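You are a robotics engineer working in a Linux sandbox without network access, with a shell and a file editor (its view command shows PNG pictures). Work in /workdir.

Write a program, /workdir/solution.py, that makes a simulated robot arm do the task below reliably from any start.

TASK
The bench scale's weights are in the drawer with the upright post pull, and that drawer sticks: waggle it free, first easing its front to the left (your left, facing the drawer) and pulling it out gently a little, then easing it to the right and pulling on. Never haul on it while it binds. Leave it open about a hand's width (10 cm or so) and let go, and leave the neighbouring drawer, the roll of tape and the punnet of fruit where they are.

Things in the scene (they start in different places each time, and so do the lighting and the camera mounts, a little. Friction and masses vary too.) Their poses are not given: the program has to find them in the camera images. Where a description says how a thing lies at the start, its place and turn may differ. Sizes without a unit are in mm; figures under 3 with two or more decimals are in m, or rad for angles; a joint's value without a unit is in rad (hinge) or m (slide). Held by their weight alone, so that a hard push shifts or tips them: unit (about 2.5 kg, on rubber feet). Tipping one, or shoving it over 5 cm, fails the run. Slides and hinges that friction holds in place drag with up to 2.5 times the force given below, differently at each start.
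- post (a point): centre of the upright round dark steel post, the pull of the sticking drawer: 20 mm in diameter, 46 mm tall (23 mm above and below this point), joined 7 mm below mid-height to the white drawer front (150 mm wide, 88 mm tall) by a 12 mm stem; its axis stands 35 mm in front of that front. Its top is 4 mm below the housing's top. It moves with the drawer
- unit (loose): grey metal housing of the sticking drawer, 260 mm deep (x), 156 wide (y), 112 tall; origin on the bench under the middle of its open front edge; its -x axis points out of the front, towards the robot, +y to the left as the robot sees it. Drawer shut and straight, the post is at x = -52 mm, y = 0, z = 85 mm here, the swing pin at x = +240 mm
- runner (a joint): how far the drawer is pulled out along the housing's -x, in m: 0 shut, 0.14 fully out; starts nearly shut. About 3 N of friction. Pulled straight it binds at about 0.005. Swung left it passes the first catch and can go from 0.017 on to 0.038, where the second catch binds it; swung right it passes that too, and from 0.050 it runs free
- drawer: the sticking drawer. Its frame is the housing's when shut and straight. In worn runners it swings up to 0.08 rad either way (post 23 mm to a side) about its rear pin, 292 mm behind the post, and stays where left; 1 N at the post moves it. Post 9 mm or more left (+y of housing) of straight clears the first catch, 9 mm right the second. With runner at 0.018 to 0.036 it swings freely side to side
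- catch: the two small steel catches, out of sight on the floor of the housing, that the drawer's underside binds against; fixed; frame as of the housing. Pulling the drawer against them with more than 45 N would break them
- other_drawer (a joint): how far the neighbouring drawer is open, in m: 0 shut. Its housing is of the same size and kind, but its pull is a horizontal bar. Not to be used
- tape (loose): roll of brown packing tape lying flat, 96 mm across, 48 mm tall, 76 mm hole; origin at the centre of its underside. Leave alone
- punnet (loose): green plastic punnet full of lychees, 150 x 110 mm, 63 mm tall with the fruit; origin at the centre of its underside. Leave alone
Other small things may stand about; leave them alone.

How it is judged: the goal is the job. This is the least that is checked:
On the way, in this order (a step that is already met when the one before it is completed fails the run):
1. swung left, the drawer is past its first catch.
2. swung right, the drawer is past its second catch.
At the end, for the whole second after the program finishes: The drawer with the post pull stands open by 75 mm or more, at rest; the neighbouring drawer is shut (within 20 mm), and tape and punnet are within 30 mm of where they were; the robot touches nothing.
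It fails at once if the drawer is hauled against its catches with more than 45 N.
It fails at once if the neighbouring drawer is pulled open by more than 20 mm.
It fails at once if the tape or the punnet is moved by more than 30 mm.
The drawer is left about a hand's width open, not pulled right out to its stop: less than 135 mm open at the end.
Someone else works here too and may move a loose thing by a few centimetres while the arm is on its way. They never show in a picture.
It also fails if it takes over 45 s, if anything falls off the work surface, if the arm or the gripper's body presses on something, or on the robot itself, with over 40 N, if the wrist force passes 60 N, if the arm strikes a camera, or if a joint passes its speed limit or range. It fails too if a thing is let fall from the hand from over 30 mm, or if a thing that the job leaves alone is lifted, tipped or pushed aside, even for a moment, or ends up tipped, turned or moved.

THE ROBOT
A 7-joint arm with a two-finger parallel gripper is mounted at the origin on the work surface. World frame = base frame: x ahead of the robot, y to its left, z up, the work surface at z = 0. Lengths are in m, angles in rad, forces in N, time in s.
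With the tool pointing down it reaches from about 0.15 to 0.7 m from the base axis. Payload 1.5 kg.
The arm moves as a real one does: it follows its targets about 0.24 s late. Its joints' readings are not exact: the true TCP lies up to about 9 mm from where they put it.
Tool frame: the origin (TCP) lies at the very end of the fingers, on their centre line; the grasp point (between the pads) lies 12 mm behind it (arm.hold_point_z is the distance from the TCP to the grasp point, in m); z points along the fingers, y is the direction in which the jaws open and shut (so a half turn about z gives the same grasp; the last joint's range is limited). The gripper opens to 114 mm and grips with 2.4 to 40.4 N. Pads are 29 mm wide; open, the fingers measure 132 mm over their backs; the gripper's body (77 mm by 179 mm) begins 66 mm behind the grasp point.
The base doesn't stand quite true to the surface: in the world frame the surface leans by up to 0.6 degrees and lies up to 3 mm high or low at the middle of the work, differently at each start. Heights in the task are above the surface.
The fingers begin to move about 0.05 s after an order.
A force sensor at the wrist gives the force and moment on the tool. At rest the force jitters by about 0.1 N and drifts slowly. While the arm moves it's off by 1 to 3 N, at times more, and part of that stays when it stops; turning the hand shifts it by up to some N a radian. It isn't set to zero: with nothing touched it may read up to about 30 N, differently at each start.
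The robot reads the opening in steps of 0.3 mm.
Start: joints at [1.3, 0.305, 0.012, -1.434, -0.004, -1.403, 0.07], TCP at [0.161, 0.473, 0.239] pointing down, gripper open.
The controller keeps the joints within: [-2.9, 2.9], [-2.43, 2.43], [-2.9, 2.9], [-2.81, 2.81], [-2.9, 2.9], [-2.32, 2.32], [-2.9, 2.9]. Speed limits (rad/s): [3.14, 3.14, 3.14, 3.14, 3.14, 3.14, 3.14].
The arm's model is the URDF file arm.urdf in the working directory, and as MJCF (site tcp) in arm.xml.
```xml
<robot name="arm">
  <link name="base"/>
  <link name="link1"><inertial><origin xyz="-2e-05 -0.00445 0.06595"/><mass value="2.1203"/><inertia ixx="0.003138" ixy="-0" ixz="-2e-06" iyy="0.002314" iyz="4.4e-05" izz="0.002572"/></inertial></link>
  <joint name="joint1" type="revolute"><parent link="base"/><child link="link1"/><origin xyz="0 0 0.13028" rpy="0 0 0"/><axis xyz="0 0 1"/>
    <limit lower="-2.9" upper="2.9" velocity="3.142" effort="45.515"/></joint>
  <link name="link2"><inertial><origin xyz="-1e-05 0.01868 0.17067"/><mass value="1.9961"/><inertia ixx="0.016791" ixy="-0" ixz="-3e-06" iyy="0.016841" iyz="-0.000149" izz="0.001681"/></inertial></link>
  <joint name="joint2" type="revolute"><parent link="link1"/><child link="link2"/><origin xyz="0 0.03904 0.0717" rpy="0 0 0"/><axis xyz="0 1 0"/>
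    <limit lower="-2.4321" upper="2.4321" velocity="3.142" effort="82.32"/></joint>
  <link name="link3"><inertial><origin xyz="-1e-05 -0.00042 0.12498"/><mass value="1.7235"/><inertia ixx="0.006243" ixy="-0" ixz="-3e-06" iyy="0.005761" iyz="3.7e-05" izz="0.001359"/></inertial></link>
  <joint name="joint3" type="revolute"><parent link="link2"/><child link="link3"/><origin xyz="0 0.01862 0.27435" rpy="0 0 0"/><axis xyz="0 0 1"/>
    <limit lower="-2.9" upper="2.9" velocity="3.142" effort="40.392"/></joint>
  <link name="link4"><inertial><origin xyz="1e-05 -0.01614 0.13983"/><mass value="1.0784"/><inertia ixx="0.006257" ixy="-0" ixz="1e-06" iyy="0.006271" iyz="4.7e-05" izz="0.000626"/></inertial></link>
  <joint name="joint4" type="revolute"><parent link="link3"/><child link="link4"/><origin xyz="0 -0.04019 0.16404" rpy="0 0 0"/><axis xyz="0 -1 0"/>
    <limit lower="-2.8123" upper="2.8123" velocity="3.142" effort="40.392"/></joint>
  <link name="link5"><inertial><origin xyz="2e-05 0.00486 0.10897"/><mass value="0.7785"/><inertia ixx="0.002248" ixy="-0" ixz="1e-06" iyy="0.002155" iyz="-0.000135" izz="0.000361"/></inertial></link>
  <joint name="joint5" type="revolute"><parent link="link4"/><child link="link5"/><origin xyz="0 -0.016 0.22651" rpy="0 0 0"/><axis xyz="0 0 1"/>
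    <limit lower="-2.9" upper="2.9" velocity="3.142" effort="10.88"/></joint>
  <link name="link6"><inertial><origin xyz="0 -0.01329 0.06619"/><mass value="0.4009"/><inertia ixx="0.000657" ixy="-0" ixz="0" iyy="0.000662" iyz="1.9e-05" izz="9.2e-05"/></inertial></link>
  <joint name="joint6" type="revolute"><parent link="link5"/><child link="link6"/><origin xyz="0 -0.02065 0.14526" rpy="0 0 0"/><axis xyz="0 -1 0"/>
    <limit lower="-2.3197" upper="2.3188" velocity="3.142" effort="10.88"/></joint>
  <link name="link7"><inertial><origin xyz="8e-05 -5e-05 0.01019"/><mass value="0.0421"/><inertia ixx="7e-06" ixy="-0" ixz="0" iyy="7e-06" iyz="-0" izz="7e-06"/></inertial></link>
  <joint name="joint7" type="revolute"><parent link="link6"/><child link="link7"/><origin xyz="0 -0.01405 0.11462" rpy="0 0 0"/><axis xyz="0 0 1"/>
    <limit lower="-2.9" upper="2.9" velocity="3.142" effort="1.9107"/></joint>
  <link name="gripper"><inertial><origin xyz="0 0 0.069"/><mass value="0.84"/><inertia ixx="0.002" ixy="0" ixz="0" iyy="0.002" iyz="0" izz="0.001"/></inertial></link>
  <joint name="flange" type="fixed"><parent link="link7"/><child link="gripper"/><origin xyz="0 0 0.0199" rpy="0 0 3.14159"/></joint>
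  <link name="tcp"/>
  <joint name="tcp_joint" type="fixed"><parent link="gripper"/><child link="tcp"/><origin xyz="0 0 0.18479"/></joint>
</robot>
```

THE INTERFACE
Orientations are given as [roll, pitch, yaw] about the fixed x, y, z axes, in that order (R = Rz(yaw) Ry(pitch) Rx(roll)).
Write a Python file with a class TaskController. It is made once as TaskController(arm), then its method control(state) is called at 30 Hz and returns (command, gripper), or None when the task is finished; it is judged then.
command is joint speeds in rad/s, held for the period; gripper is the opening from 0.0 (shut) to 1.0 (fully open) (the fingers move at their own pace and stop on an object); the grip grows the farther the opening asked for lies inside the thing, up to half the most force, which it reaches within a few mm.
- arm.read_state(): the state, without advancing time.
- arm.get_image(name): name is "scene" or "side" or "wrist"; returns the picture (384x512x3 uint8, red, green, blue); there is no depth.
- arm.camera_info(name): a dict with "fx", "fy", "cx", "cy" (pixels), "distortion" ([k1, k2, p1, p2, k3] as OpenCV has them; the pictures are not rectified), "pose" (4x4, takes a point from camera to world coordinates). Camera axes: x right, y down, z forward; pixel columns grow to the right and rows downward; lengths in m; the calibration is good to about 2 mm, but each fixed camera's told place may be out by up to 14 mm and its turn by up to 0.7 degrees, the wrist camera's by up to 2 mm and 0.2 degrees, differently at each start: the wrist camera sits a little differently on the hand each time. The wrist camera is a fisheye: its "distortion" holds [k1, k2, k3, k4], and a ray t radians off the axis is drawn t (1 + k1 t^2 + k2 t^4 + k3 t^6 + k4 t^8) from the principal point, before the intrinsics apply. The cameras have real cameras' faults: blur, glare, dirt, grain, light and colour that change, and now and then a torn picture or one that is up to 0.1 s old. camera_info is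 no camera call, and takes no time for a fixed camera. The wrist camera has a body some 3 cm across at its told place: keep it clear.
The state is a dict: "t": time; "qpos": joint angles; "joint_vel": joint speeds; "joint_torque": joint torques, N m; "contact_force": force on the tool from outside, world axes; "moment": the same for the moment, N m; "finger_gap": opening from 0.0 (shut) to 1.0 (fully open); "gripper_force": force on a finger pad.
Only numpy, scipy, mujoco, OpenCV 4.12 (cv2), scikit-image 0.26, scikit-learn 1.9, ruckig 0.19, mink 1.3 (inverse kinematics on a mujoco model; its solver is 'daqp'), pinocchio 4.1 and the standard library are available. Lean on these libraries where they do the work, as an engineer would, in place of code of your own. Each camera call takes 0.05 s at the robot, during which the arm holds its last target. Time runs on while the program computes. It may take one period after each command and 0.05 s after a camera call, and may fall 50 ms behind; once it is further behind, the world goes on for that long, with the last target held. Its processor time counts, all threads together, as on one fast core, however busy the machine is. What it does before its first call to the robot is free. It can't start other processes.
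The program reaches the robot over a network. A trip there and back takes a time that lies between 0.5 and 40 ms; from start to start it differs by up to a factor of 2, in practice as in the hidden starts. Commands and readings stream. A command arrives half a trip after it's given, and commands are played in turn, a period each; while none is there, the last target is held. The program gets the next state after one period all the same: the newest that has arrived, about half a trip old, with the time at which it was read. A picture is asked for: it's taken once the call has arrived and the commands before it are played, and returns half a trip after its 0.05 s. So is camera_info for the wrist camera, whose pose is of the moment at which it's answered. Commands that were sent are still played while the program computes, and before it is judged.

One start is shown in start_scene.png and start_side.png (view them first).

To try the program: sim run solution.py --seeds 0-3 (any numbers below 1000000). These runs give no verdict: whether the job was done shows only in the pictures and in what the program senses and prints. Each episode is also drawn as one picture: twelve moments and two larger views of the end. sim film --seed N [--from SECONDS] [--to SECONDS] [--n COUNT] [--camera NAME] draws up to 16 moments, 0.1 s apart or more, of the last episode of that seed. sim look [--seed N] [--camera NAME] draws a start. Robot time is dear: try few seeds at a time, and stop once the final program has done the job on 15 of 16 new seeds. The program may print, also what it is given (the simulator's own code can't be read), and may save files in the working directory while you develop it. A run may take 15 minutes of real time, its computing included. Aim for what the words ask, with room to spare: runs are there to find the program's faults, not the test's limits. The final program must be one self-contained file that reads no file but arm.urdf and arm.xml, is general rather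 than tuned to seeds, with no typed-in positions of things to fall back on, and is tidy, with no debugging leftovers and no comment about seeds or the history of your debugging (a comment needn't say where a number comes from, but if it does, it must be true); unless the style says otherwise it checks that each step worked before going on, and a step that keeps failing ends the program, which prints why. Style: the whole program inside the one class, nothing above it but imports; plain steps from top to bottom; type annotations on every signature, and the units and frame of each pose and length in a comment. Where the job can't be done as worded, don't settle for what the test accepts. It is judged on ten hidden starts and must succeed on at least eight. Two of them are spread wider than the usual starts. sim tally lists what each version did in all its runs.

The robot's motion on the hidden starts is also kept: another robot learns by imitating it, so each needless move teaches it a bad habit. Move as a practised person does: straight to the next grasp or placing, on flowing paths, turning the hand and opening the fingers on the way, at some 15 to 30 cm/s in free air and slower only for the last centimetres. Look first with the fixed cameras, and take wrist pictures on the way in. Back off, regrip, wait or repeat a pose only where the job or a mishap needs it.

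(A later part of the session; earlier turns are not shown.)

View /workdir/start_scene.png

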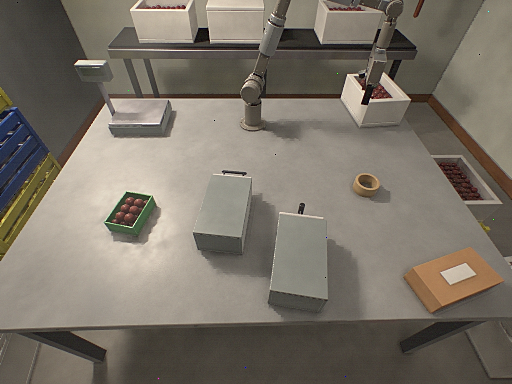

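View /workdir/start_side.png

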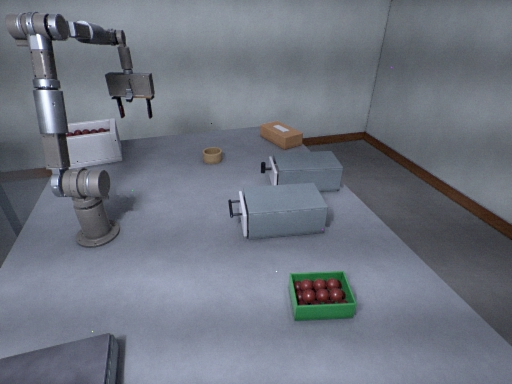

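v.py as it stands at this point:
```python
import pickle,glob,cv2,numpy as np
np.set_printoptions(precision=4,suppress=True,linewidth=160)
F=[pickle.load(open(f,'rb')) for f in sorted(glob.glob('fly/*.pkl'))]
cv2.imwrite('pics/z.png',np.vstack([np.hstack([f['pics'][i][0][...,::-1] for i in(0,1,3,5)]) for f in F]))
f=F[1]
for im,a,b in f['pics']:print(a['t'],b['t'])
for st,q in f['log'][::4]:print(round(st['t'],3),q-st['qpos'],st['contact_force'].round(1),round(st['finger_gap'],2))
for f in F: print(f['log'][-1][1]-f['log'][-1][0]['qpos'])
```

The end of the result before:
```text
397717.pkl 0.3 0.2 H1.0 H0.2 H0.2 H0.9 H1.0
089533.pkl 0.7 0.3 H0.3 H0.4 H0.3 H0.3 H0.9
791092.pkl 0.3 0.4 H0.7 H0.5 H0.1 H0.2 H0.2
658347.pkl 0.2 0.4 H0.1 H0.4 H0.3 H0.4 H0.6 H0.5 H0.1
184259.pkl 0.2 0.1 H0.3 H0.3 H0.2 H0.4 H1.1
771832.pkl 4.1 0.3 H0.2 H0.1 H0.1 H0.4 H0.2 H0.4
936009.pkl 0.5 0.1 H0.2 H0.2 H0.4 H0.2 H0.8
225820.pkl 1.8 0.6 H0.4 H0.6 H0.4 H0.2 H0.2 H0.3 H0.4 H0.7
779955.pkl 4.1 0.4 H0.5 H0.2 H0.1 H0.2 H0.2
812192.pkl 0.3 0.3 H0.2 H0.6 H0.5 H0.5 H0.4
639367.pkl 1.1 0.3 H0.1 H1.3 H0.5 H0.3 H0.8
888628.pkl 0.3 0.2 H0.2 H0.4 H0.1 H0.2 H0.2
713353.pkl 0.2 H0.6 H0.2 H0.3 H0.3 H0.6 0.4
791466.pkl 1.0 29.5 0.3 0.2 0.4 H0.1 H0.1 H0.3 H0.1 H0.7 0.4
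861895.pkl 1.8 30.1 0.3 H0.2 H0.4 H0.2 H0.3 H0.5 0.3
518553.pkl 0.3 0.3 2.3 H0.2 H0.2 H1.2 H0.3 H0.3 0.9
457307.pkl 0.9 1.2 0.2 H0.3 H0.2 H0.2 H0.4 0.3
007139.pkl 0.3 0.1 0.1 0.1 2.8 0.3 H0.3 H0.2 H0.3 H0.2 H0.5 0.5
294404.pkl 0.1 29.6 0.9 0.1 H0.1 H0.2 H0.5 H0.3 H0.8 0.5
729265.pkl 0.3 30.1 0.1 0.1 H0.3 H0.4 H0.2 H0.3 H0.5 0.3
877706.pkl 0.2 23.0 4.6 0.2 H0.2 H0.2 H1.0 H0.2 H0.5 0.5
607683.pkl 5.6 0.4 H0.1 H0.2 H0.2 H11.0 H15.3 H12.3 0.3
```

```bash
cd /workdir; cat solution.py; awk 'length>100{print FILENAME": "FNR}' solution.py
```

```text
from collections.abc import Generator, Iterator, Sequence
from contextlib import suppress
from typing import Any

import cv2
import mink
import mujoco
import numpy as np
import ruckig
from scipy.interpolate import BSpline
from scipy.spatial.transform import Rotation


class TaskController:
    """Waggles the sticking drawer free by its post and leaves it a hand's width open.

    Lengths are in m, angles in rad, forces in N and times in s.
    World frame: the arm's base frame. Housing frame: origin on the bench under the middle of
    the housing's front edge, x into the housing, y to the left, z up.
    A "pose" is [x, y, z, yaw, tilt]: the TCP in the world frame, the heading of the hand, and
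    how far the fingers lean from straight down towards that heading.
    A "unit" is [x, y, z, yaw, runner, side]: the housing frame in the world frame, how far the
    drawer is out, and how far its post is swung to the left (housing frame).
    """

    Command = tuple[np.ndarray, float]  # joint speeds (rad/s), finger opening (0 to 1)
    Steps = Generator[Command, None, None]
    Check = Generator[Command, None, bool]

    # The robot.
    PERIOD = 1 / 30  # s
    START_JOINTS = np.array([1.3, 0.305, 0.012, -1.434, -0.004, -1.403, 0.07])  # rad
    JOINT_SPEED = 2.0  # rad/s, the most that is commanded
    FULL_GAP = 0.114  # m between the open fingers
    GIVE = 0.001  # m per N by which the arm yields to a load
    LAG = 0.29  # s from a command to the state that shows it followed
    PICTURE_AGE = 0.06  # s from a picture's exposure to the state read just after it

    # The housing and its shut, straight drawer: m, housing frame.
    DEPTH, HALF_WIDTH, TOP = 0.260, 0.078, 0.112
    FRONT_FACE, FRONT_BACK, FRONT_HALF_WIDTH, FRONT_TOP = -0.017, -0.007, 0.075, 0.102
    POST_X, POST_RADIUS, POST_TOP = -0.052, 0.010, 0.108
    STEM_RADIUS, STEM_Z = 0.006, 0.078
    PIN_X = 0.240

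    # The grasp.
    GRASP_HEIGHT = 0.080  # m, TCP above the bench
    TILT = 0.2  # rad; lengthens the reach and lets the wrist camera see along the housing
    WIDE_GAP, NEAR_GAP = 0.080, 0.050  # m between the fingers: on the way in, beside the post

    # The waggle: m, housing frame.
    SWING = 0.016  # midway between clearing a catch (0.009) and the side stop (0.023)
    BETWEEN_CATCHES = 0.026  # the drawer swings freely from 0.018 to 0.036
    OPEN = 0.100
    BIND_FORCE = 11.0  # N; the runners drag with up to 7.5 N
    TRIM_RATE, TRIM_LIMIT = 2.2, 0.015  # 1/s and m: the correction for the arm's give
    TOUCH_FORCE = 8.0  # N; more than this on the way in is a collision

    TRIES = 3

    def __init__(self, arm: Any) -> None:
        self.arm = arm
        self.model = mujoco.MjModel.from_xml_path("arm.xml")
        self.target = mink.Configuration(self.model)  # the joint target the arm follows
        self.reading = mink.Configuration(self.model)  # scratch, for measured joints
        self.hand_task = mink.FrameTask("tcp", "site", 1.0, 0.3, lm_damping=1e-3)
        self.elbow_task = mink.PostureTask(self.model, cost=[0, 0, 0.01, 0, 0, 0, 0])
        self.elbow_task.set_target(self.START_JOINTS)
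        speeds = {self.model.joint(i).name: self.JOINT_SPEED for i in range(self.model.njnt)}
        self.limits = [mink.ConfigurationLimit(self.model, min_distance_from_limits=0.05),
                       mink.VelocityLimit(self.model, speeds)]
        self.edges = self._model_edges()
        self.random = np.random.default_rng(0)
        self.states: list[dict] = []
        self.wrist: dict = {}  # the wrist camera's calibration
        self.mount = np.eye(4)  # wrist camera frame to tool frame
        self.pose = np.zeros(5)  # the pose last commanded
        self.commanded: list[tuple[float, np.ndarray]] = []  # time, TCP (m, world frame)
        self.trim = np.zeros(3)  # m, world axes: added to the pose against the drawer's drag
        self.unit = np.zeros(6)  # the unit as last seen
        self.seen_from = np.zeros(3)  # m, world frame: the TCP when the unit was last seen
        self.gap = self.FULL_GAP  # m, the finger opening commanded
        self.holding = False
        self.force_zero = np.zeros(3)  # N, world axes
        self.steps = self._job()

    def control(self, state: dict) -> Command | None:
        self.states.append(state)
        return next(self.steps, None)

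    # ------------------------------------------------------------------ the job

    def _job(self) -> Steps:
        self._read_start()
        try:
            self._find_unit()
            yield from self._take_post()
            yield from self._ease_past_catch(self.SWING, self.BETWEEN_CATCHES, 0.05)
            yield from self._ease_past_catch(-self.SWING, self.OPEN, 0.07)
            yield from self._let_go()
            self._check_open()
        except RuntimeError as reason:
            print(f"Stopped: {reason}.")
            if self.holding:
                with suppress(RuntimeError):
                    yield from self._let_go()

    def _read_start(self) -> None:
        joints = self.states[-1]["qpos"]
        self.wrist = self.arm.camera_info("wrist")
        self.mount = np.linalg.inv(self._tool_frame(joints)) @ self.wrist["pose"]
        # The joints rest a few mrad off the controller's first target.
        at_start = np.allclose(joints, self.START_JOINTS, atol=0.02)
        self.target.update(self.START_JOINTS if at_start else joints)
        tool = self._tool_frame(self.target.q)
        self.pose = np.r_[tool[:3, 3], np.arctan2(tool[1, 0], tool[0, 0]), 0.0]

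    def _find_unit(self) -> None:
        """Finds the housing with the post pull, anywhere within reach, in the scene camera."""
        camera = self.arm.camera_info("scene")
        for _ in range(self.TRIES):
            picture = self._log_picture(self.arm.get_image("scene"))
            ahead = np.array([0.55, 0.0, 0.0])  # m, world frame: middle of the area searched
            self.unit, score = self._search(picture, np.zeros_like(picture[..., 0]), camera, ahead,
                                            (0.28, 0.45), np.arange(-0.8, 0.81, 0.04))
            if score > 1.85:
                return
        # A fair match will do, since the wrist camera checks for the post before the grasp.
        if score < 1.5:
            raise RuntimeError("the scene camera shows no drawer with a post pull")

    def _take_post(self) -> Steps:
        for _ in range(self.TRIES):
            if (yield from self._reach()) and (yield from self._grip()):
                return
            yield from self._let_go()
            if not self._look(search=0.15, need_post=True):
                self._find_unit()
        raise RuntimeError("could not get hold of the post")

    def _reach(self) -> Check:
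        """Sweeps over and down around the post, steering by wrist pictures on the way."""
        planned = self._grasp_pose()
        corners = [self.pose, self._withdrawn(planned, 0.05), planned]
        looks = [0.048]  # m of path left at each picture
        above = self._withdrawn(planned, 0.13)
        distance = np.linalg.norm((self.pose - above)[:3])
        if distance > 0.15:
            corners[1:1] = [above + (self.pose - above) * 0.14 / distance, above]
            looks.insert(0, 0.13)
        shift = np.zeros(5)  # the part of the pictures' correction applied so far, as a pose
        start_gap = self.gap
        for pose, left in self._path(corners, speed=0.28, braking=0.25):
            if looks and left < looks[0]:
                looks.pop(0)
                self._zero_force()
                if looks:
                    self._look(search=0.09)
                elif not any(self._look(search=0.09, need_post=True) for _ in range(2)):
                    return False
            gap = np.interp(left, [0.0, 0.03, 0.2, 0.4],
                            [self.NEAR_GAP, self.WIDE_GAP, self.WIDE_GAP, start_gap])
            self.gap = min(gap, self.gap + 0.004)
            while True:
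                pending = self._grasp_pose() - planned - shift
                shift += pending * 0.004 / max(np.linalg.norm(pending[:3]), 0.016)
                yield self._command(pose + shift)
                # The fingers go down beside the post only once they are lined up with it.
                if looks or np.linalg.norm(pending[:2]) < 0.01:
                    break
            if not looks and self._force()[2] > self.TOUCH_FORCE:
                return False
        return (yield from self._arrive(0.008))

    def _grip(self) -> Check:
        """Closes the fingers and checks that they hold the post near the middle of the pads."""
        self.gap = 0.0
        for _ in range(30):
            yield self._command(self.pose)
            if self.states[-1]["gripper_force"] > 8.0:
                break
        width = self.states[-1]["finger_gap"] * self.FULL_GAP
        if abs(width - 2 * self.POST_RADIUS) > 0.004 or not any(self._look() for _ in range(2)):
            return False
        self._zero_force()
        self.holding = bool(np.linalg.norm(self._grasp_pose()[:2] - self.seen_from[:2]) < 0.009)
        return self.holding

    def _ease_past_catch(self, side: float, runner: float, speed: float) -> Steps:
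        """Swings the post to `side`, then draws the drawer out to `runner` (m, housing frame)."""
        for _ in range(self.TRIES):
            yield from self._move_post(np.array([np.nan, side]), 0.06)
            if self.unit[5] * np.sign(side) < 0.011:
                continue
            yield from self._move_post(np.array([runner, np.nan]), speed)
            if abs(self.unit[4] - runner) < max(0.006, 0.12 * runner):
                return
            side += np.sign(side) * 0.002
        raise RuntimeError(f"the drawer still binds when swung {'left' if side > 0 else 'right'}")

    def _move_post(self, goal: np.ndarray, speed: float) -> Steps:
        """One gentle stroke, then a look at the result; it eases off if the drawer binds.

        `goal` is [runner, side] (m, housing frame; NaN: leave as it is) and `speed` is in m/s.
        """
        turn = self._turn(self.unit[3])
        lead = (self.pose[:2] - self.seen_from[:2]) @ turn  # m, housing frame: still to be followed
        stroke = np.nan_to_num((goal - self.unit[4:]) * [-1, 1] - lead)  # m, housing frame
        direction = turn @ stroke / max(np.linalg.norm(stroke), 1e-9)
        # The hand turns with the drawer, so that it does not twist the post.
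        end = self.pose + np.r_[turn @ stroke, 0.0, -stroke[1] / (self.PIN_X - self.POST_X), 0.0]
        path = [pose for pose, _ in self._path([self.pose, end], speed, braking=0.3)]
        for count, pose in enumerate(path + [end] * 40):
            if count >= len(path) and np.linalg.norm((end[:3] - self._tcp())[:2]) < 0.003:
                break
            if -self._force()[:2] @ direction > self.BIND_FORCE:
                yield from self._relax(0.5)
                break
            self._counter_drag()
            yield self._command(pose)
        if not any(self._look() for _ in range(self.TRIES)):
            raise RuntimeError("lost sight of the drawer")

    def _let_go(self) -> Steps:
        """Stops pulling, opens the fingers and draws them up clear of the post."""
        yield from self._relax(0.2)
        self.gap, self.holding = max(self.gap, self.NEAR_GAP), False
        for _ in range(30):
            if self.states[-1]["finger_gap"] * self.FULL_GAP > 2 * self.POST_RADIUS + 0.001:
                break
            yield self._command(self.pose)
        else:
            raise RuntimeError("the fingers do not open")
        for pose, _ in self._path([self.pose, self._withdrawn(self.pose, 0.07)], 0.2, 0.8):
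            yield self._command(pose)
        yield from self._arrive(0.005)

    def _check_open(self) -> None:
        if not any(self._look() for _ in range(self.TRIES)):
            raise RuntimeError("lost sight of the drawer after letting go")
        if abs(self.unit[4] - self.OPEN) > 0.02:
            raise RuntimeError(f"the drawer was left {self.unit[4] * 1000:.0f} mm open")
        print(f"Done: the drawer stands {self.unit[4] * 1000:.0f} mm open.")

    # ------------------------------------------------------------------ motion

    def _grasp_pose(self) -> np.ndarray:
        """The pose that puts the middle of the pads on the post's axis."""
        past_axis = self.arm.hold_point_z * np.sin(self.TILT)
        post = [self.POST_X - self.unit[4] + past_axis, self.unit[5]]  # m, housing frame
        return np.r_[self.unit[:2] + self._turn(self.unit[3]) @ post,
                     self.unit[2] + self.GRASP_HEIGHT, self.unit[3], self.TILT]

    def _withdrawn(self, pose: np.ndarray, distance: float) -> np.ndarray:
        """The pose `distance` (m) back along the fingers."""
        return pose - np.r_[distance * self._orientation(pose)[:, 2], 0.0, 0.0]

    def _path(self, corners: list[np.ndarray], speed: float,
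              braking: float) -> Iterator[tuple[np.ndarray, float]]:
        """Gives, each period, a pose on a curve that rounds the corners and the length left (m).

        `speed` is in m/s and `braking` in m/s^2.
        """
        degree = min(2, len(corners) - 1)
        knots = np.r_[[0] * degree, np.linspace(0, 1, len(corners) - degree + 1), [1] * degree]
        poses = BSpline(knots, np.array(corners), degree)(np.linspace(0, 1, 300))
        along = np.r_[0, np.cumsum(np.linalg.norm(np.diff(poses[:, :3], axis=0), axis=1))]
        request, timing = ruckig.InputParameter(1), ruckig.Trajectory(1)
        request.current_position, request.target_position = [0.0], [along[-1]]
        request.max_velocity, request.max_jerk = [speed], [6.0]
        request.max_acceleration, request.min_acceleration = [3 * speed + 0.1], [-braking]
        ruckig.Ruckig(1).calculate(request, timing)
        for time in np.arange(self.PERIOD, timing.duration + self.PERIOD, self.PERIOD):
            done = timing.at_time(min(time, timing.duration))[0][0]
            yield self._interpolate(done, along, poses), along[-1] - done

    def _arrive(self, tolerance: float) -> Check:
        """Lets the lagging arm come within `tolerance` (m) of its target; fails on a collision."""
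        for _ in range(20):
            if self._force()[2] > self.TOUCH_FORCE:
                return False
            if np.linalg.norm(self._tcp() - self.pose[:3]) < tolerance:
                break
            yield self._command(self.pose)
        return True

    def _counter_drag(self) -> None:
        """Trims the target by what the soft arm falls short under the drawer's drag."""
        times, places = zip(*self.commanded[-20:])
        due = self._interpolate(self.states[-1]["t"] - self.LAG, times, places)
        self.trim[:2] += self.TRIM_RATE * self.PERIOD * (due - self._tcp())[:2]
        self.trim *= self.TRIM_LIMIT / max(np.linalg.norm(self.trim), self.TRIM_LIMIT)

    def _relax(self, duration: float) -> Steps:
        """Takes the load off for `duration` (s): the target gives way to the force on the hand."""
< truncated lines 296-328 >
...te["contact_force"] for state in self.states[-2:]]
        return np.mean(recent, axis=0) - self.force_zero

    @staticmethod
    def _interpolate(at: float, knots: Sequence[float], rows: Sequence[np.ndarray]) -> np.ndarray:
        return np.array([np.interp(at, knots, column) for column in np.transpose(rows)])

    @staticmethod
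    def _orientation(pose: np.ndarray) -> np.ndarray:
        """Tool axes to world axes (3x3)."""
        return Rotation.from_euler("xyz", [np.pi, -pose[4], pose[3]]).as_matrix()

    @staticmethod
    def _turn(angle: float) -> np.ndarray:
        return np.array([[np.cos(angle), -np.sin(angle)], [np.sin(angle), np.cos(angle)]])

    # ------------------------------------------------------------------ vision

    def _look(self, search: float = 0.0, need_post: bool = False) -> bool:
        """Updates the unit from a wrist picture, and tells whether it was seen.

        `search` (m) is how far someone may have moved the unit since it was last seen. With
        `need_post` the post itself must show, which tells this drawer from its neighbour.
        """
        picture = self._log_picture(self.arm.get_image("wrist"))
        recent = self.states[-8:] + [self.arm.read_state()]
        tool = self._tool_frame(self._interpolate(recent[-1]["t"] - self.PICTURE_AGE,
                                                  [state["t"] for state in recent],
                                                  [state["qpos"] for state in recent]))
        camera = {**self.wrist, "pose": tool @ self.mount}
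        guess = self.unit.copy()
        if self.holding:
            guess[4:] += (tool[:2, 3] - self.seen_from[:2]) @ self._turn(guess[3]) * [-1, 1]
        unit, support, post = self._fit(picture, camera, guess)
        if search and (support < 0.53 or (need_post and post < 0.55)):
            hand = self._hand_mask(picture.shape[:2], recent[-1]["finger_gap"] * self.FULL_GAP)
            yaws = guess[3] + np.arange(-0.3, 0.31, 0.05)
            guess, _ = self._search(picture, hand, camera, guess[:3], (search, search), yaws)
            for side in (0.0, self.SWING, -self.SWING):
                rival = self._fit(picture, camera, np.r_[guess[:5], side])
                unit, support, post = max((unit, support, post), rival, key=lambda fit: fit[1])
                if post > 0.4 or not need_post:
                    break
        if support < (0.4 if search else 0.3) or (need_post and post < 0.35):
            return False
        self.unit, self.seen_from = unit, tool[:3, 3]
        return True

    def _hand_mask(self, shape: tuple[int, int], gap: float) -> np.ndarray:
        """1 where the wrist picture shows the hand, with its fingers `gap` (m) apart."""
        mask = np.zeros(shape, np.float32)
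        camera = {**self.wrist, "pose": self.mount}
        for sign in (-1, 1):
            finger = np.array([[x, sign * (gap / 2 + y), z] for x in (-0.018, 0.018)
                               for y in (-0.003, 0.02) for z in (0.002, -0.08)])  # m, tool frame
            outline = cv2.convexHull(self._project(camera, finger).astype(np.int32))
            cv2.fillConvexPoly(mask, outline, 1.0)
        behind_body = np.array([-0.04, 0.0, 0.0])  # m, tool frame: the body hides what lies beyond
        mask[int(self._project(camera, behind_body)[1]):] = 1.0
        return mask

    def _search(self, picture: np.ndarray, hand: np.ndarray, camera: dict, centre: np.ndarray,
                reach: tuple[float, float], yaws: np.ndarray) -> tuple[np.ndarray, float]:
        """The best match for the housing with a post, and its score, in a view from above.

        Tries `yaws` and every place within `reach` (m, along the housing's x and y) of `centre`
        (m, world frame, on the bench). Where `hand` is 1, the picture shows no post.
        """
        cell = 0.004  # m per pixel of the view from above
        half = int(np.hypot(reach[0] + 0.29, reach[1] + 0.1) / cell)
        x, y = np.meshgrid(*[np.arange(-half, half + 1) * cell] * 2)
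        plane = np.dstack([x, y, np.full_like(x, self.TOP)]) + centre
        pixels = self._project(camera, plane)
        colour, clear = self._sample(picture, pixels), 1 - self._sample(hand, pixels)
        grey = colour @ np.full(3, 1 / 3, np.float32)
        dark = cv2.morphologyEx(cv2.GaussianBlur(grey, (0, 0), 0.8), cv2.MORPH_BLACKHAT,
                                np.ones((11, 11)))
        gaudy = np.abs(cv2.blur(colour[..., 0] - colour[..., 1], (3, 3))
                       - np.median(colour[::4, ::4, 0] - colour[::4, ::4, 1])) > 0.25
        layers = np.dstack([grey, self._saturate(dark, 0.5) * clear, gaudy * clear]).astype(np.float32)

        columns, rows = (2 * round(side / cell) + 1 for side in reach)
        before, behind, beside = 25, 72, 26  # pixels that the template needs around a place
        corner = -np.array([columns // 2 + before, rows // 2 + beside])

        def at(layer: np.ndarray, along: float, across: float) -> np.ndarray:
            """For each place tried, the layer at an offset from it (m, housing frame)."""
            column, row = before + round(along / cell), beside + round(across / cell)
            return layer[row:row + rows, column:column + columns]

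        eye = camera["pose"][:3, 3] - centre
        parallax = (self.TOP - self.FRONT_TOP) * eye[0] / (eye[2] - self.TOP)
        strip_x = (self.FRONT_FACE + self.FRONT_BACK) / 2 + parallax
        best, best_score = np.zeros(6), -np.inf
        for yaw in yaws:
            turn = self._turn(yaw)
            grey, dark, gaudy = cv2.split(cv2.warpAffine(
                layers, np.c_[turn, half + turn @ corner],
                (columns + before + behind, rows + 2 * beside),
                flags=cv2.INTER_LINEAR | cv2.WARP_INVERSE_MAP))
            # The outline of the housing's top.
            lengthwise, crosswise = cv2.blur(grey, (15, 1)), cv2.blur(grey, (1, 11))
            sides = self._saturate(np.abs(cv2.Sobel(lengthwise, -1, 0, 1, ksize=1)), 0.06)
            ends = self._saturate(np.abs(cv2.Sobel(crosswise, -1, 1, 0, ksize=1)), 0.06)
            score = sum(at(sides, along, across) for along in (0.035, 0.1, 0.16, 0.225)
                        for across in (-self.HALF_WIDTH, self.HALF_WIDTH)) / 8
            score += sum(at(ends, self.DEPTH, across) for across in (-0.05, 0.0, 0.05)) / 6
            # The drawer front: a narrow white strip.
            strip = cv2.morphologyEx(crosswise, cv2.MORPH_TOPHAT, np.ones((1, 5)))
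            strip = cv2.dilate(self._saturate(strip, 0.1), np.ones((1, 3)))
            score += sum(at(strip, strip_x, across) for across in (-0.045, 0.0, 0.045)) / 4
            # The post: dark, with nothing dark to either side, as a bar would have.
            dark = cv2.blur(dark, (7, 3))
            post = dark - np.maximum(np.roll(dark, 6, axis=0), np.roll(dark, -6, axis=0))
            score += 1.5 * at(cv2.dilate(post, np.ones((7, 3))), -0.045, 0.0)
            # The housing is grey, unlike the tape and the punnet.
            score -= 5 * at(cv2.blur(gaudy, (77, 33)), 0.09, 0.0)
            _, peak, _, place = cv2.minMaxLoc(score)
            if peak > best_score:
                offset = (np.array(place) - [columns // 2, rows // 2]) * cell
                best = np.r_[centre[:2] + turn @ offset, centre[2], yaw, 0.0, 0.0]
                best_score = peak
        return best, best_score

    def _model_edges(self) -> dict[str, np.ndarray]:
        """Short, level pieces of the unit's outline with the drawer shut (m, housing frame).

        Each has a centre, an outward direction, a half length, the sign of its inside's
        brightness over its outside's (0: either), and belongs to the drawer or to the housing.
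        """
        pieces = []
        for sign in (-1, 1):
            for x in np.arange(0.012, 0.15, 0.02):
                pieces.append((x, sign * self.HALF_WIDTH, self.TOP, sign * np.pi / 2, 0.009, 0, 0))
            for x in (-0.002, 0.0, 0.002):
                pieces.append(((self.FRONT_FACE + self.FRONT_BACK) / 2 + x,
                               sign * self.FRONT_HALF_WIDTH, self.FRONT_TOP,
                               sign * np.pi / 2, 0.001, 1, 1))
            for x in (-0.035, -0.028):
                pieces.append((x, sign * self.STEM_RADIUS, self.STEM_Z, sign * np.pi / 2,
                               0.003, -1, 1))
        for y in np.linspace(-0.06, 0.06, 8):
            pieces.append((0.0, y, self.TOP, np.pi, 0.007, 1, 0))
            pieces.append((self.FRONT_BACK, y, self.FRONT_TOP, 0.0, 0.007, 1, 1))
            pieces.append((self.FRONT_FACE, y, self.FRONT_TOP, np.pi, 0.007, 1, 1))
        for angle in np.pi + np.linspace(-1.5, 1.5, 9):
            pieces.append((self.POST_X + self.POST_RADIUS * np.cos(angle),
                           self.POST_RADIUS * np.sin(angle), self.POST_TOP, angle, 0.002, -1, 1))
        table = np.array(pieces)
        return {"centre": table[:, :3], "outward": table[:, 3], "half": table[:, 4],
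                "sign": table[:, 5], "drawer": table[:, 6]}

    def _place_edges(self, unit: np.ndarray) -> tuple[np.ndarray, np.ndarray]:
        """The edge pieces' centres (m, world frame) and outward unit vectors for a unit."""
        centre, drawer = self.edges["centre"], self.edges["drawer"]
        swing = -np.arcsin(unit[5] / (self.PIN_X - self.POST_X))
        swung = (centre[:, :2] - [self.PIN_X, 0]) @ self._turn(swing).T + [self.PIN_X - unit[4], 0]
        flat = np.where(drawer[:, None] > 0, swung, centre[:, :2]) @ self._turn(unit[3]).T
        outward = self.edges["outward"] + unit[3] + swing * drawer
        return (np.c_[flat, centre[:, 2]] + unit[:3],
                np.c_[np.cos(outward), np.sin(outward), np.zeros_like(outward)])

    def _fit(self, picture: np.ndarray, camera: dict,
             unit: np.ndarray) -> tuple[np.ndarray, float, float]:
        """Moves the unit until its edges lie on the picture's.

        Also gives the mean strength (0 to 1) of all edges in view, and that of the post's.
        """
        step, count = 0.0005, 40  # m between samples across an edge, and samples to each side
        across = np.arange(-count, count + 1) * step
        eye, sign = camera["pose"][:3, 3], self.edges["sign"][:, None]
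        pieces = np.arange(len(sign))
        # The changes searched, one per column (m and rad, as in a unit). The runner changes by
        # the housing moving while the drawer stays, which a pull on a held drawer may bring about.
        moves = np.diag([0.005, 0.004, 0.007, 0.02, 0.008 if self.holding else 0.003, 0.004])
        moves[:2, 4] = self._turn(unit[3]) @ [moves[4, 4], 0.0]
        for blur in (3.0, 2.0, 1.0):
            # How strong an edge the picture has at each distance across each piece.
            centre, outward = self._place_edges(unit)
            along = np.cross(outward, [0, 0, 1]) * self.edges["half"][:, None]
            points = (centre[:, None, None] + outward[:, None, None] * across[:, None, None]
                      + along[:, None, None] * np.linspace(-1, 1, 7)[:, None])
            pixels = self._project(camera, points.reshape(len(pieces), -1, 3))
            in_view = ((pixels >= 0) & (pixels < picture.shape[1::-1])).all(axis=(1, 2))
            values = self._sample(picture, pixels)
            profile = values.reshape(len(pieces), len(across), 7, 3).mean(axis=2)
            drop = np.roll(profile, 2, axis=1) - np.roll(profile, -2, axis=1)
            contrast = np.where(sign == 0, np.sqrt(np.mean(drop**2, axis=2)),
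                                np.maximum(sign * drop.mean(axis=2), 0))
            contrast[:, [0, 1, -2, -1]] = 0
            strength = contrast / (0.04 + contrast.max(axis=1, keepdims=True) / 2 + contrast / 2)
            strength = cv2.GaussianBlur(strength, (21, 1), blur) * in_view[:, None]

            # How far across each piece appears to move per change in each value of the unit.
            motion = []
            for nudge in np.eye(6) * 1e-4:
                ray = self._place_edges(unit + nudge)[0] - eye
                apparent = eye + ray * ((centre[:, 2] - eye[2]) / ray[:, 2])[:, None]
                motion.append(np.sum((apparent - centre) * outward, axis=1) / 1e-4)

            # Cross-entropy search for the change that puts most edge under the pieces.
            change, scatter = np.zeros(6), moves
            for _ in range(4):
                trials = change + self.random.standard_normal((600, 6)) @ scatter.T
                index = np.clip(np.rint(trials @ motion / step).astype(int) + count, 0, 2 * count)
                runner, side = (unit + trials)[:, 4:].T
                beyond_travel = np.maximum(-0.002 - runner, 0) + np.maximum(abs(side) - 0.025, 0)
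                support = strength[pieces, index].mean(axis=1) - 50 * beyond_travel
                elite = np.argsort(support)[-30:]
                change = trials[elite].mean(axis=0)
                scatter = np.linalg.cholesky(np.cov(trials[elite].T) + moves @ moves.T / 400)
            unit, moves = unit + change, moves / 1.7
        found = strength[pieces, index[elite[-1]]]
        return unit, found.sum() / max(in_view.sum(), 30), found[self.edges["sign"] < 0].mean()

    @staticmethod
    def _saturate(contrast: np.ndarray, knee: float) -> np.ndarray:
        """Maps a contrast to 0..1, so that one strong edge cannot outvote several faint ones."""
        return contrast / (contrast + knee)

    @staticmethod
    def _project(camera: dict, points: np.ndarray) -> np.ndarray:
        """The pixels [column, row] of points (m, in the frame of the camera's pose)."""
        local = (points - camera["pose"][:3, 3]) @ camera["pose"][:3, :3]
        k = camera["distortion"]
        if len(k) == 4:
            radius = np.hypot(local[..., 0], local[..., 1]) + 1e-9
            angle = np.arctan2(radius, local[..., 2])
            scale = angle * np.polyval([*k[::-1], 1.0], angle**2) / radius
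            u, v = local[..., 0] * scale, local[..., 1] * scale
        else:
            x, y = local[..., 0] / local[..., 2], local[..., 1] / local[..., 2]
            r2 = x * x + y * y
            scale = np.polyval([k[4], k[1], k[0], 1.0], r2)
            u = x * scale + 2 * k[2] * x * y + k[3] * (r2 + 2 * x * x)
            v = y * scale + 2 * k[3] * x * y + k[2] * (r2 + 2 * y * y)
        return np.stack([camera["fx"] * u + camera["cx"], camera["fy"] * v + camera["cy"]],
                        axis=-1).astype(np.float32)

    @staticmethod
    def _sample(picture: np.ndarray, pixels: np.ndarray) -> np.ndarray:
        return cv2.remap(picture, pixels, None, cv2.INTER_LINEAR, borderMode=cv2.BORDER_REPLICATE)

    @staticmethod
    def _log_picture(picture: np.ndarray) -> np.ndarray:
        """Log brightness, in which a contrast is the same in any light."""
        return np.log(np.arange(256, dtype=np.float32) + 8)[picture]
solution.py: 407
```

```bash
cd /workdir; python - <<'E'
s=open('solution.py').read()
def rep(a,b):
    global s
    assert a in s,a
    s=s.replace(a,b)
rep("from typing import Any","from operator import itemgetter\nfrom typing import Any")
rep("key=lambda fit: fit[1]","key=itemgetter(1)")
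rep("            guess, _ = self._search(picture, hand,","            guess[2] = np.clip(guess[2], -0.012, 0.012)  # m: as far as the bench can seem off level\n            guess, _ = self._search(picture, hand,")
rep("# m: as far as the bench can seem off level","# m, world frame: likely bench heights")
rep("layers = np.dstack([grey, self._saturate(dark, 0.5) * clear, gaudy * clear]).astype(np.float32)","layers = np.dstack([grey, self._saturate(dark, 0.5) * clear, gaudy * clear])")
rep("    Lengths are in m, angles in rad, forces in N and times in s.","    Lengths are in m, speeds in m/s, angles in rad, forces in N and times in s throughout.")
rep('''    OPEN = 0.100
    BIND_FORCE = 11.0  # N; the runners drag with up to 7.5 N
    TRIM_RATE, TRIM_LIMIT = 2.2, 0.015  # 1/s and m: the correction for the arm's give
    TOUCH_FORCE = 8.0  # N; more than this on the way in is a collision
''','''    CLEAR_OF_CATCH = 0.011  # the swing that must be seen before any pull
    OPEN = 0.100

    # Forces.
    BIND_FORCE = 11.0  # N; the runners drag with up to 7.5 N
    TOUCH_FORCE = 8.0  # N; more than this from below is a collision
    HOLD_FORCE = 8.0  # N on a pad that holds something
    TRIM_RATE, TRIM_LIMIT = 2.2, 0.015  # 1/s and m: the correction for the arm's give
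''')
rep("np.sign(side) < 0.011","np.sign(side) < self.CLEAR_OF_CATCH")
rep('["gripper_force"] > 8.0','["gripper_force"] > self.HOLD_FORCE')
rep("self.SWING, self.BETWEEN_CATCHES, 0.05)","self.SWING, self.BETWEEN_CATCHES, speed=0.05)")
rep("-self.SWING, self.OPEN, 0.07)","-self.SWING, self.OPEN, speed=0.07)")
rep("np.array([np.nan, side]), 0.06)","np.array([np.nan, side]), speed=0.06)")
rep("        for pose, _ in self._path([self.pose, self._withdrawn(self.pose, 0.07)], 0.2, 0.8):","        clear = self._withdrawn(self.pose, 0.07)  # pose, world frame\n        for pose, _ in self._path([self.pose, clear], speed=0.2, braking=0.8):")
rep("        planned = self._grasp_pose()\n","        planned = self._grasp_pose()  # this and the corners: poses, world frame\n")
rep("            gap = np.interp(left,","            # The finger gap (m) narrows with the path left (m).\n            gap = np.interp(left,")
rep("            side += np.sign(side) * 0.002\n","            side += np.sign(side) * 0.002  # m further over for the next try\n")
rep('''["finger_gap"] * self.FULL_GAP
        if abs(width''','''["finger_gap"] * self.FULL_GAP  # m
        if abs(width''')
open('solution.py','w').write(s)
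E
awk 'length>100{print FILENAME": "FNR}' solution.py; sim run solution.py --seeds 100-103
```

```text
seed 100: ran (11.17 s, 0.05 s of it while the program computed)
  peaks (forces smoothed over 0.04 s; joint_speed as a share of its limit): {'wrist_N': 6.5, 'joint_speed': 0.2}
  printed:
    Done: the drawer stands 99 mm open.
seed 101: ran (11.88 s, 0.06 s of it while the program computed)
  peaks (forces smoothed over 0.04 s; joint_speed as a share of its limit): {'wrist_N': 5.34, 'joint_speed': 0.25}
  printed:
    Done: the drawer stands 104 mm open.
seed 102: ran (10.53 s, 0.07 s of it while the program computed)
  peaks (forces smoothed over 0.04 s; joint_speed as a share of its limit): {'wrist_N': 5.56, 'joint_speed': 0.2}
  printed:
    Done: the drawer stands 99 mm open.
seed 103: ran (11.81 s, 0.07 s of it while the program computed)
  peaks (forces smoothed over 0.04 s; joint_speed as a share of its limit): {'wrist_N': 5.67, 'joint_speed': 0.25}
  printed:
    Done: the drawer stands 99 mm open.
seed 100 drawn, picture: /workdir/pics/film_51_100.png
seed 101 drawn, picture: /workdir/pics/film_51_101.png
seed 102 drawn, picture: /workdir/pics/film_51_102.png
seed 103 drawn, picture: /workdir/pics/film_51_103.png
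4 run
```

```bash
cd /workdir; sim run solution.py --seeds 104-109 | grep -v -e drawn -e printed:; sim run solution.py --seeds 110-115 | grep -v -e drawn -e printed:
cat > ends.py <<'E'
import glob,cv2,numpy as np
T=[]
for s in range(100,116):
    im=cv2.imread(sorted(glob.glob(f'pics/film_*_{s}.png'))[-1]);t=lambda i:im[i//4*225:i//4*225+225,i%4*300:i%4*300+300]
    a,b=t(0)[70:190,30:270],t(11)[70:190,30:270]
    r=np.hstack([np.vstack([a,b]),cv2.resize(im[675:1000,150:450],(260,240))]).copy();cv2.putText(r,str(s),(2,14),0,.5,(0,0,255));T.append(r)
cv2.imwrite('pics/z.png',np.vstack([np.hstack(T[i:i+4]) for i in range(0,16,4)]))
E
python ends.py
```

View /workdir/pics/z.png

```text
seed 104: ran (10.22 s)
  peaks (forces smoothed over 0.04 s; joint_speed as a share of its limit): {'wrist_N': 4.5, 'joint_speed': 0.17}
    Done: the drawer stands 97 mm open.
seed 105: ran (10.81 s, 0.07 s of it while the program computed)
  peaks (forces smoothed over 0.04 s; joint_speed as a share of its limit): {'wrist_N': 6.92, 'joint_speed': 0.22}
    Done: the drawer stands 105 mm open.
seed 106: ran (11.88 s, 0.07 s of it while the program computed)
  peaks (forces smoothed over 0.04 s; joint_speed as a share of its limit): {'wrist_N': 7.07, 'joint_speed': 0.24}
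    Done: the drawer stands 99 mm open.
seed 107: ran (10.88 s, 0.07 s of it while the program computed)
  peaks (forces smoothed over 0.04 s; joint_speed as a share of its limit): {'wrist_N': 4.54, 'joint_speed': 0.19}
    Done: the drawer stands 101 mm open.
seed 108: ran (10.47 s, 0.07 s of it while the program computed)
  peaks (forces smoothed over 0.04 s; joint_speed as a share of its limit): {'wrist_N': 6.27, 'joint_speed': 0.22}
    Done: the drawer stands 107 mm open.
seed 109: ran (11.71 s, 0.05 s of it while the program computed)
  peaks (forces smoothed over 0.04 s; joint_speed as a share of its limit): {'wrist_N': 7.38, 'joint_speed': 0.24}
    Done: the drawer stands 101 mm open.
6 run
seed 110: ran (11.47 s, 0.06 s of it while the program computed)
  peaks (forces smoothed over 0.04 s; joint_speed as a share of its limit): {'wrist_N': 5.56, 'joint_speed': 0.22}
    Done: the drawer stands 101 mm open.
seed 111: ran (10.66 s, 0.07 s of it while the program computed)
  peaks (forces smoothed over 0.04 s; joint_speed as a share of its limit): {'wrist_N': 5.54, 'joint_speed': 0.19}
    Done: the drawer stands 102 mm open.
seed 112: ran (11.57 s, 0.06 s of it while the program computed)
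  peaks (forces smoothed over 0.04 s; joint_speed as a share of its limit): {'wrist_N': 7.05, 'joint_speed': 0.18}
    Done: the drawer stands 104 mm open.
seed 113: ran (10.77 s, 0.05 s of it while the program computed)
  peaks (forces smoothed over 0.04 s; joint_speed as a share of its limit): {'wrist_N': 4.76, 'joint_speed': 0.21}
    Done: the drawer stands 103 mm open.
seed 114: ran (11.74 s)
  peaks (forces smoothed over 0.04 s; joint_speed as a share of its limit): {'wrist_N': 6.55, 'joint_speed': 0.23}
    Done: the drawer stands 101 mm open.
seed 115: ran (10.94 s, 0.06 s of it while the program computed)
  peaks (forces smoothed over 0.04 s; joint_speed as a share of its limit): {'wrist_N': 5.54, 'joint_speed': 0.25}
    Done: the drawer stands 101 mm open.
6 run
```

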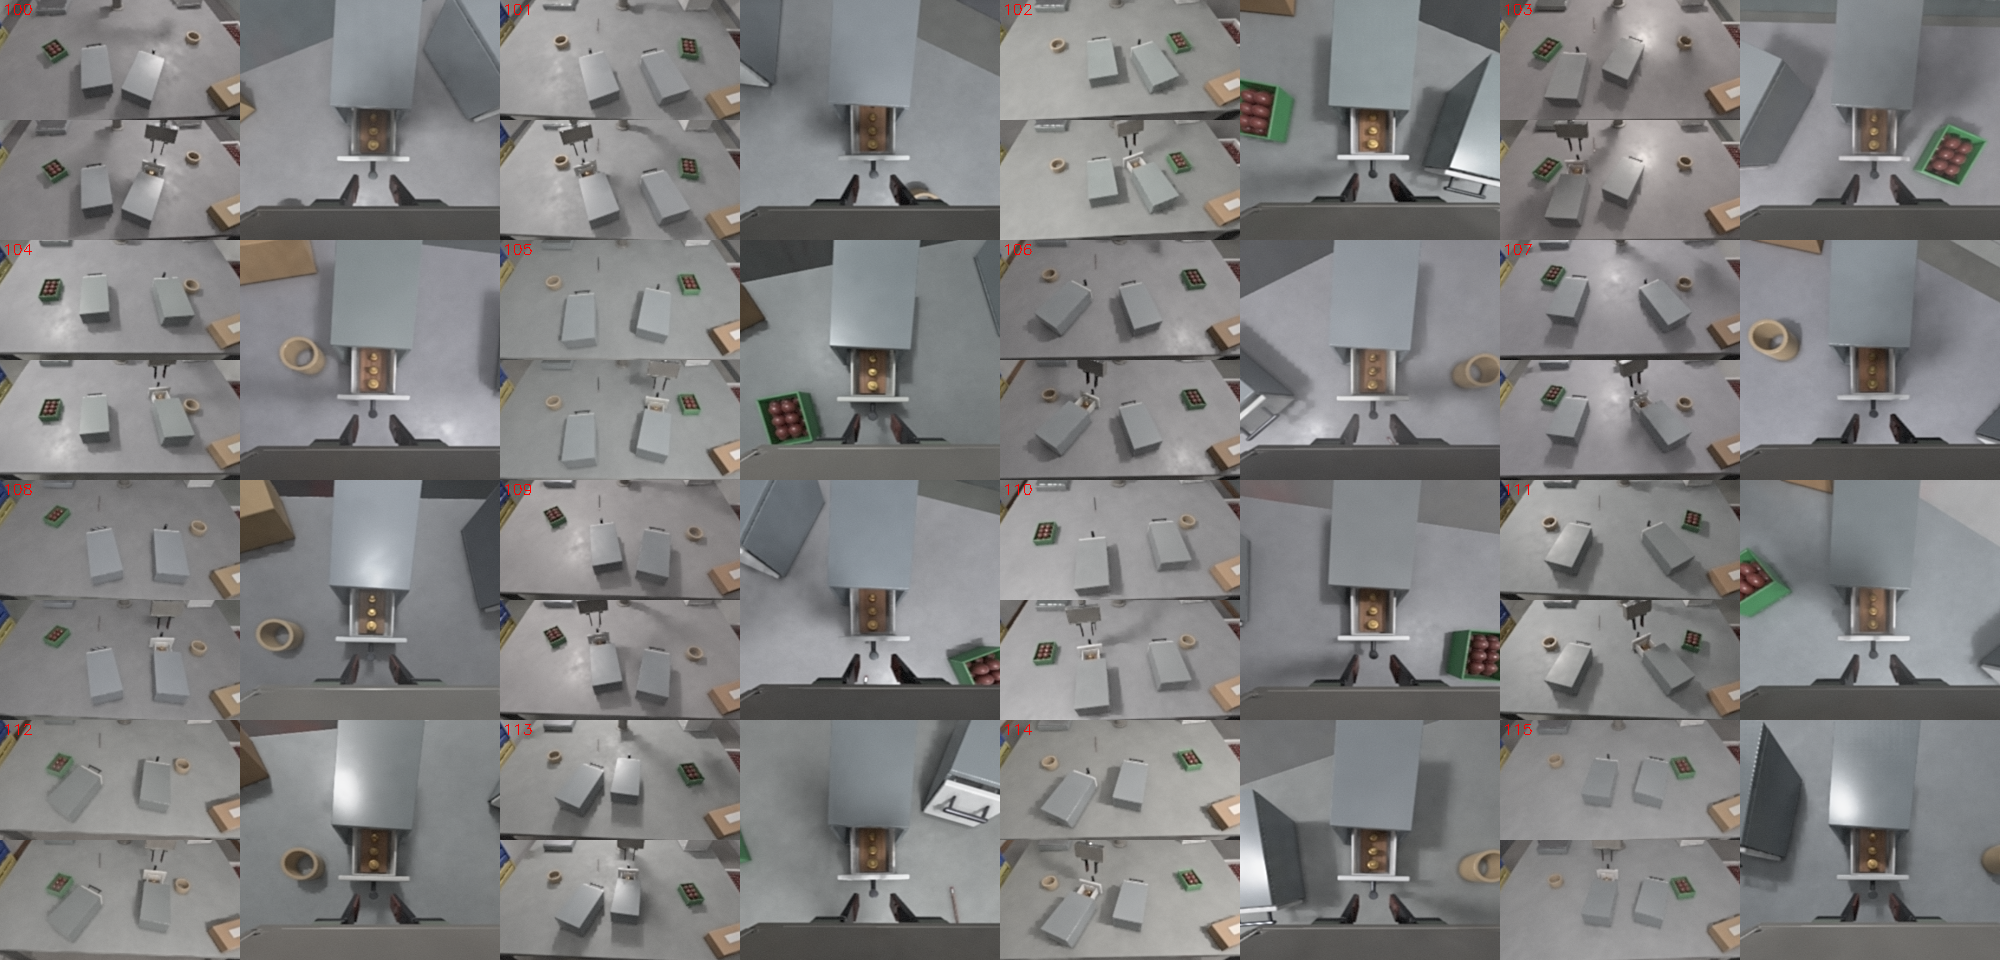

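```bash
cd /workdir; sim tally solution.py | tail -20; rm -rf data fly runs __pycache__ capture.py mont.py zoom.py p1.py p2.py fly.py v.py v2.py t[1-6].py vis.txt dbg.py dbg_tail.py inj.py inj_tail.py rv.py lg.py lg2.py df.py ends.py; ls
```

```text
versions 1-4: 33 runs
version 5, dbg.py: 4 runs, on seeds 6-7,10-11; peak wrist force 7 N, highest fall 0 mm, largest shift of a thing to be left alone 0 mm
version 6, inj.py: 1 runs, on seeds 12; peak wrist force 7 N, highest fall 0 mm, largest shift of a thing to be left alone 0 mm
version 7, inj.py: 1 runs, on seeds 13; peak wrist force 20 N, highest fall 0 mm, largest shift of a thing to be left alone 0 mm
version 8, inj.py: 1 runs, on seeds 14; peak wrist force 5 N, highest fall 0 mm, largest shift of a thing to be left alone 0 mm
version 9, inj.py: 1 runs, on seeds 15; peak wrist force 6 N, highest fall 0 mm, largest shift of a thing to be left alone 0 mm
version 10, inj.py: 1 runs, on seeds 16; peak wrist force 12 N, highest fall 0 mm, largest shift of a thing to be left alone 0 mm
version 11, inj.py: 1 runs, on seeds 12; peak wrist force 7 N, highest fall 0 mm, largest shift of a thing to be left alone 0 mm
version 12, inj.py: 1 runs, on seeds 13; peak wrist force 15 N, highest fall 0 mm, largest shift of a thing to be left alone 0 mm
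version 13, inj.py: 1 runs, on seeds 14; peak wrist force 5 N, highest fall 0 mm, largest shift of a thing to be left alone 0 mm
version 14, inj.py: 1 runs, on seeds 15; peak wrist force 15 N, highest fall 0 mm, largest shift of a thing to be left alone 0 mm
version 15, inj.py: 1 runs, on seeds 16; peak wrist force 12 N, highest fall 0 mm, largest shift of a thing to be left alone 0 mm
version 16, solution.py as it stands: 16 runs, on seeds 100-115; peak wrist force 7 N, highest fall 0 mm, largest shift of a thing to be left alone 0 mm
arm.urdf
arm.xml
pics
solution.py
start_scene.png
start_side.png
```

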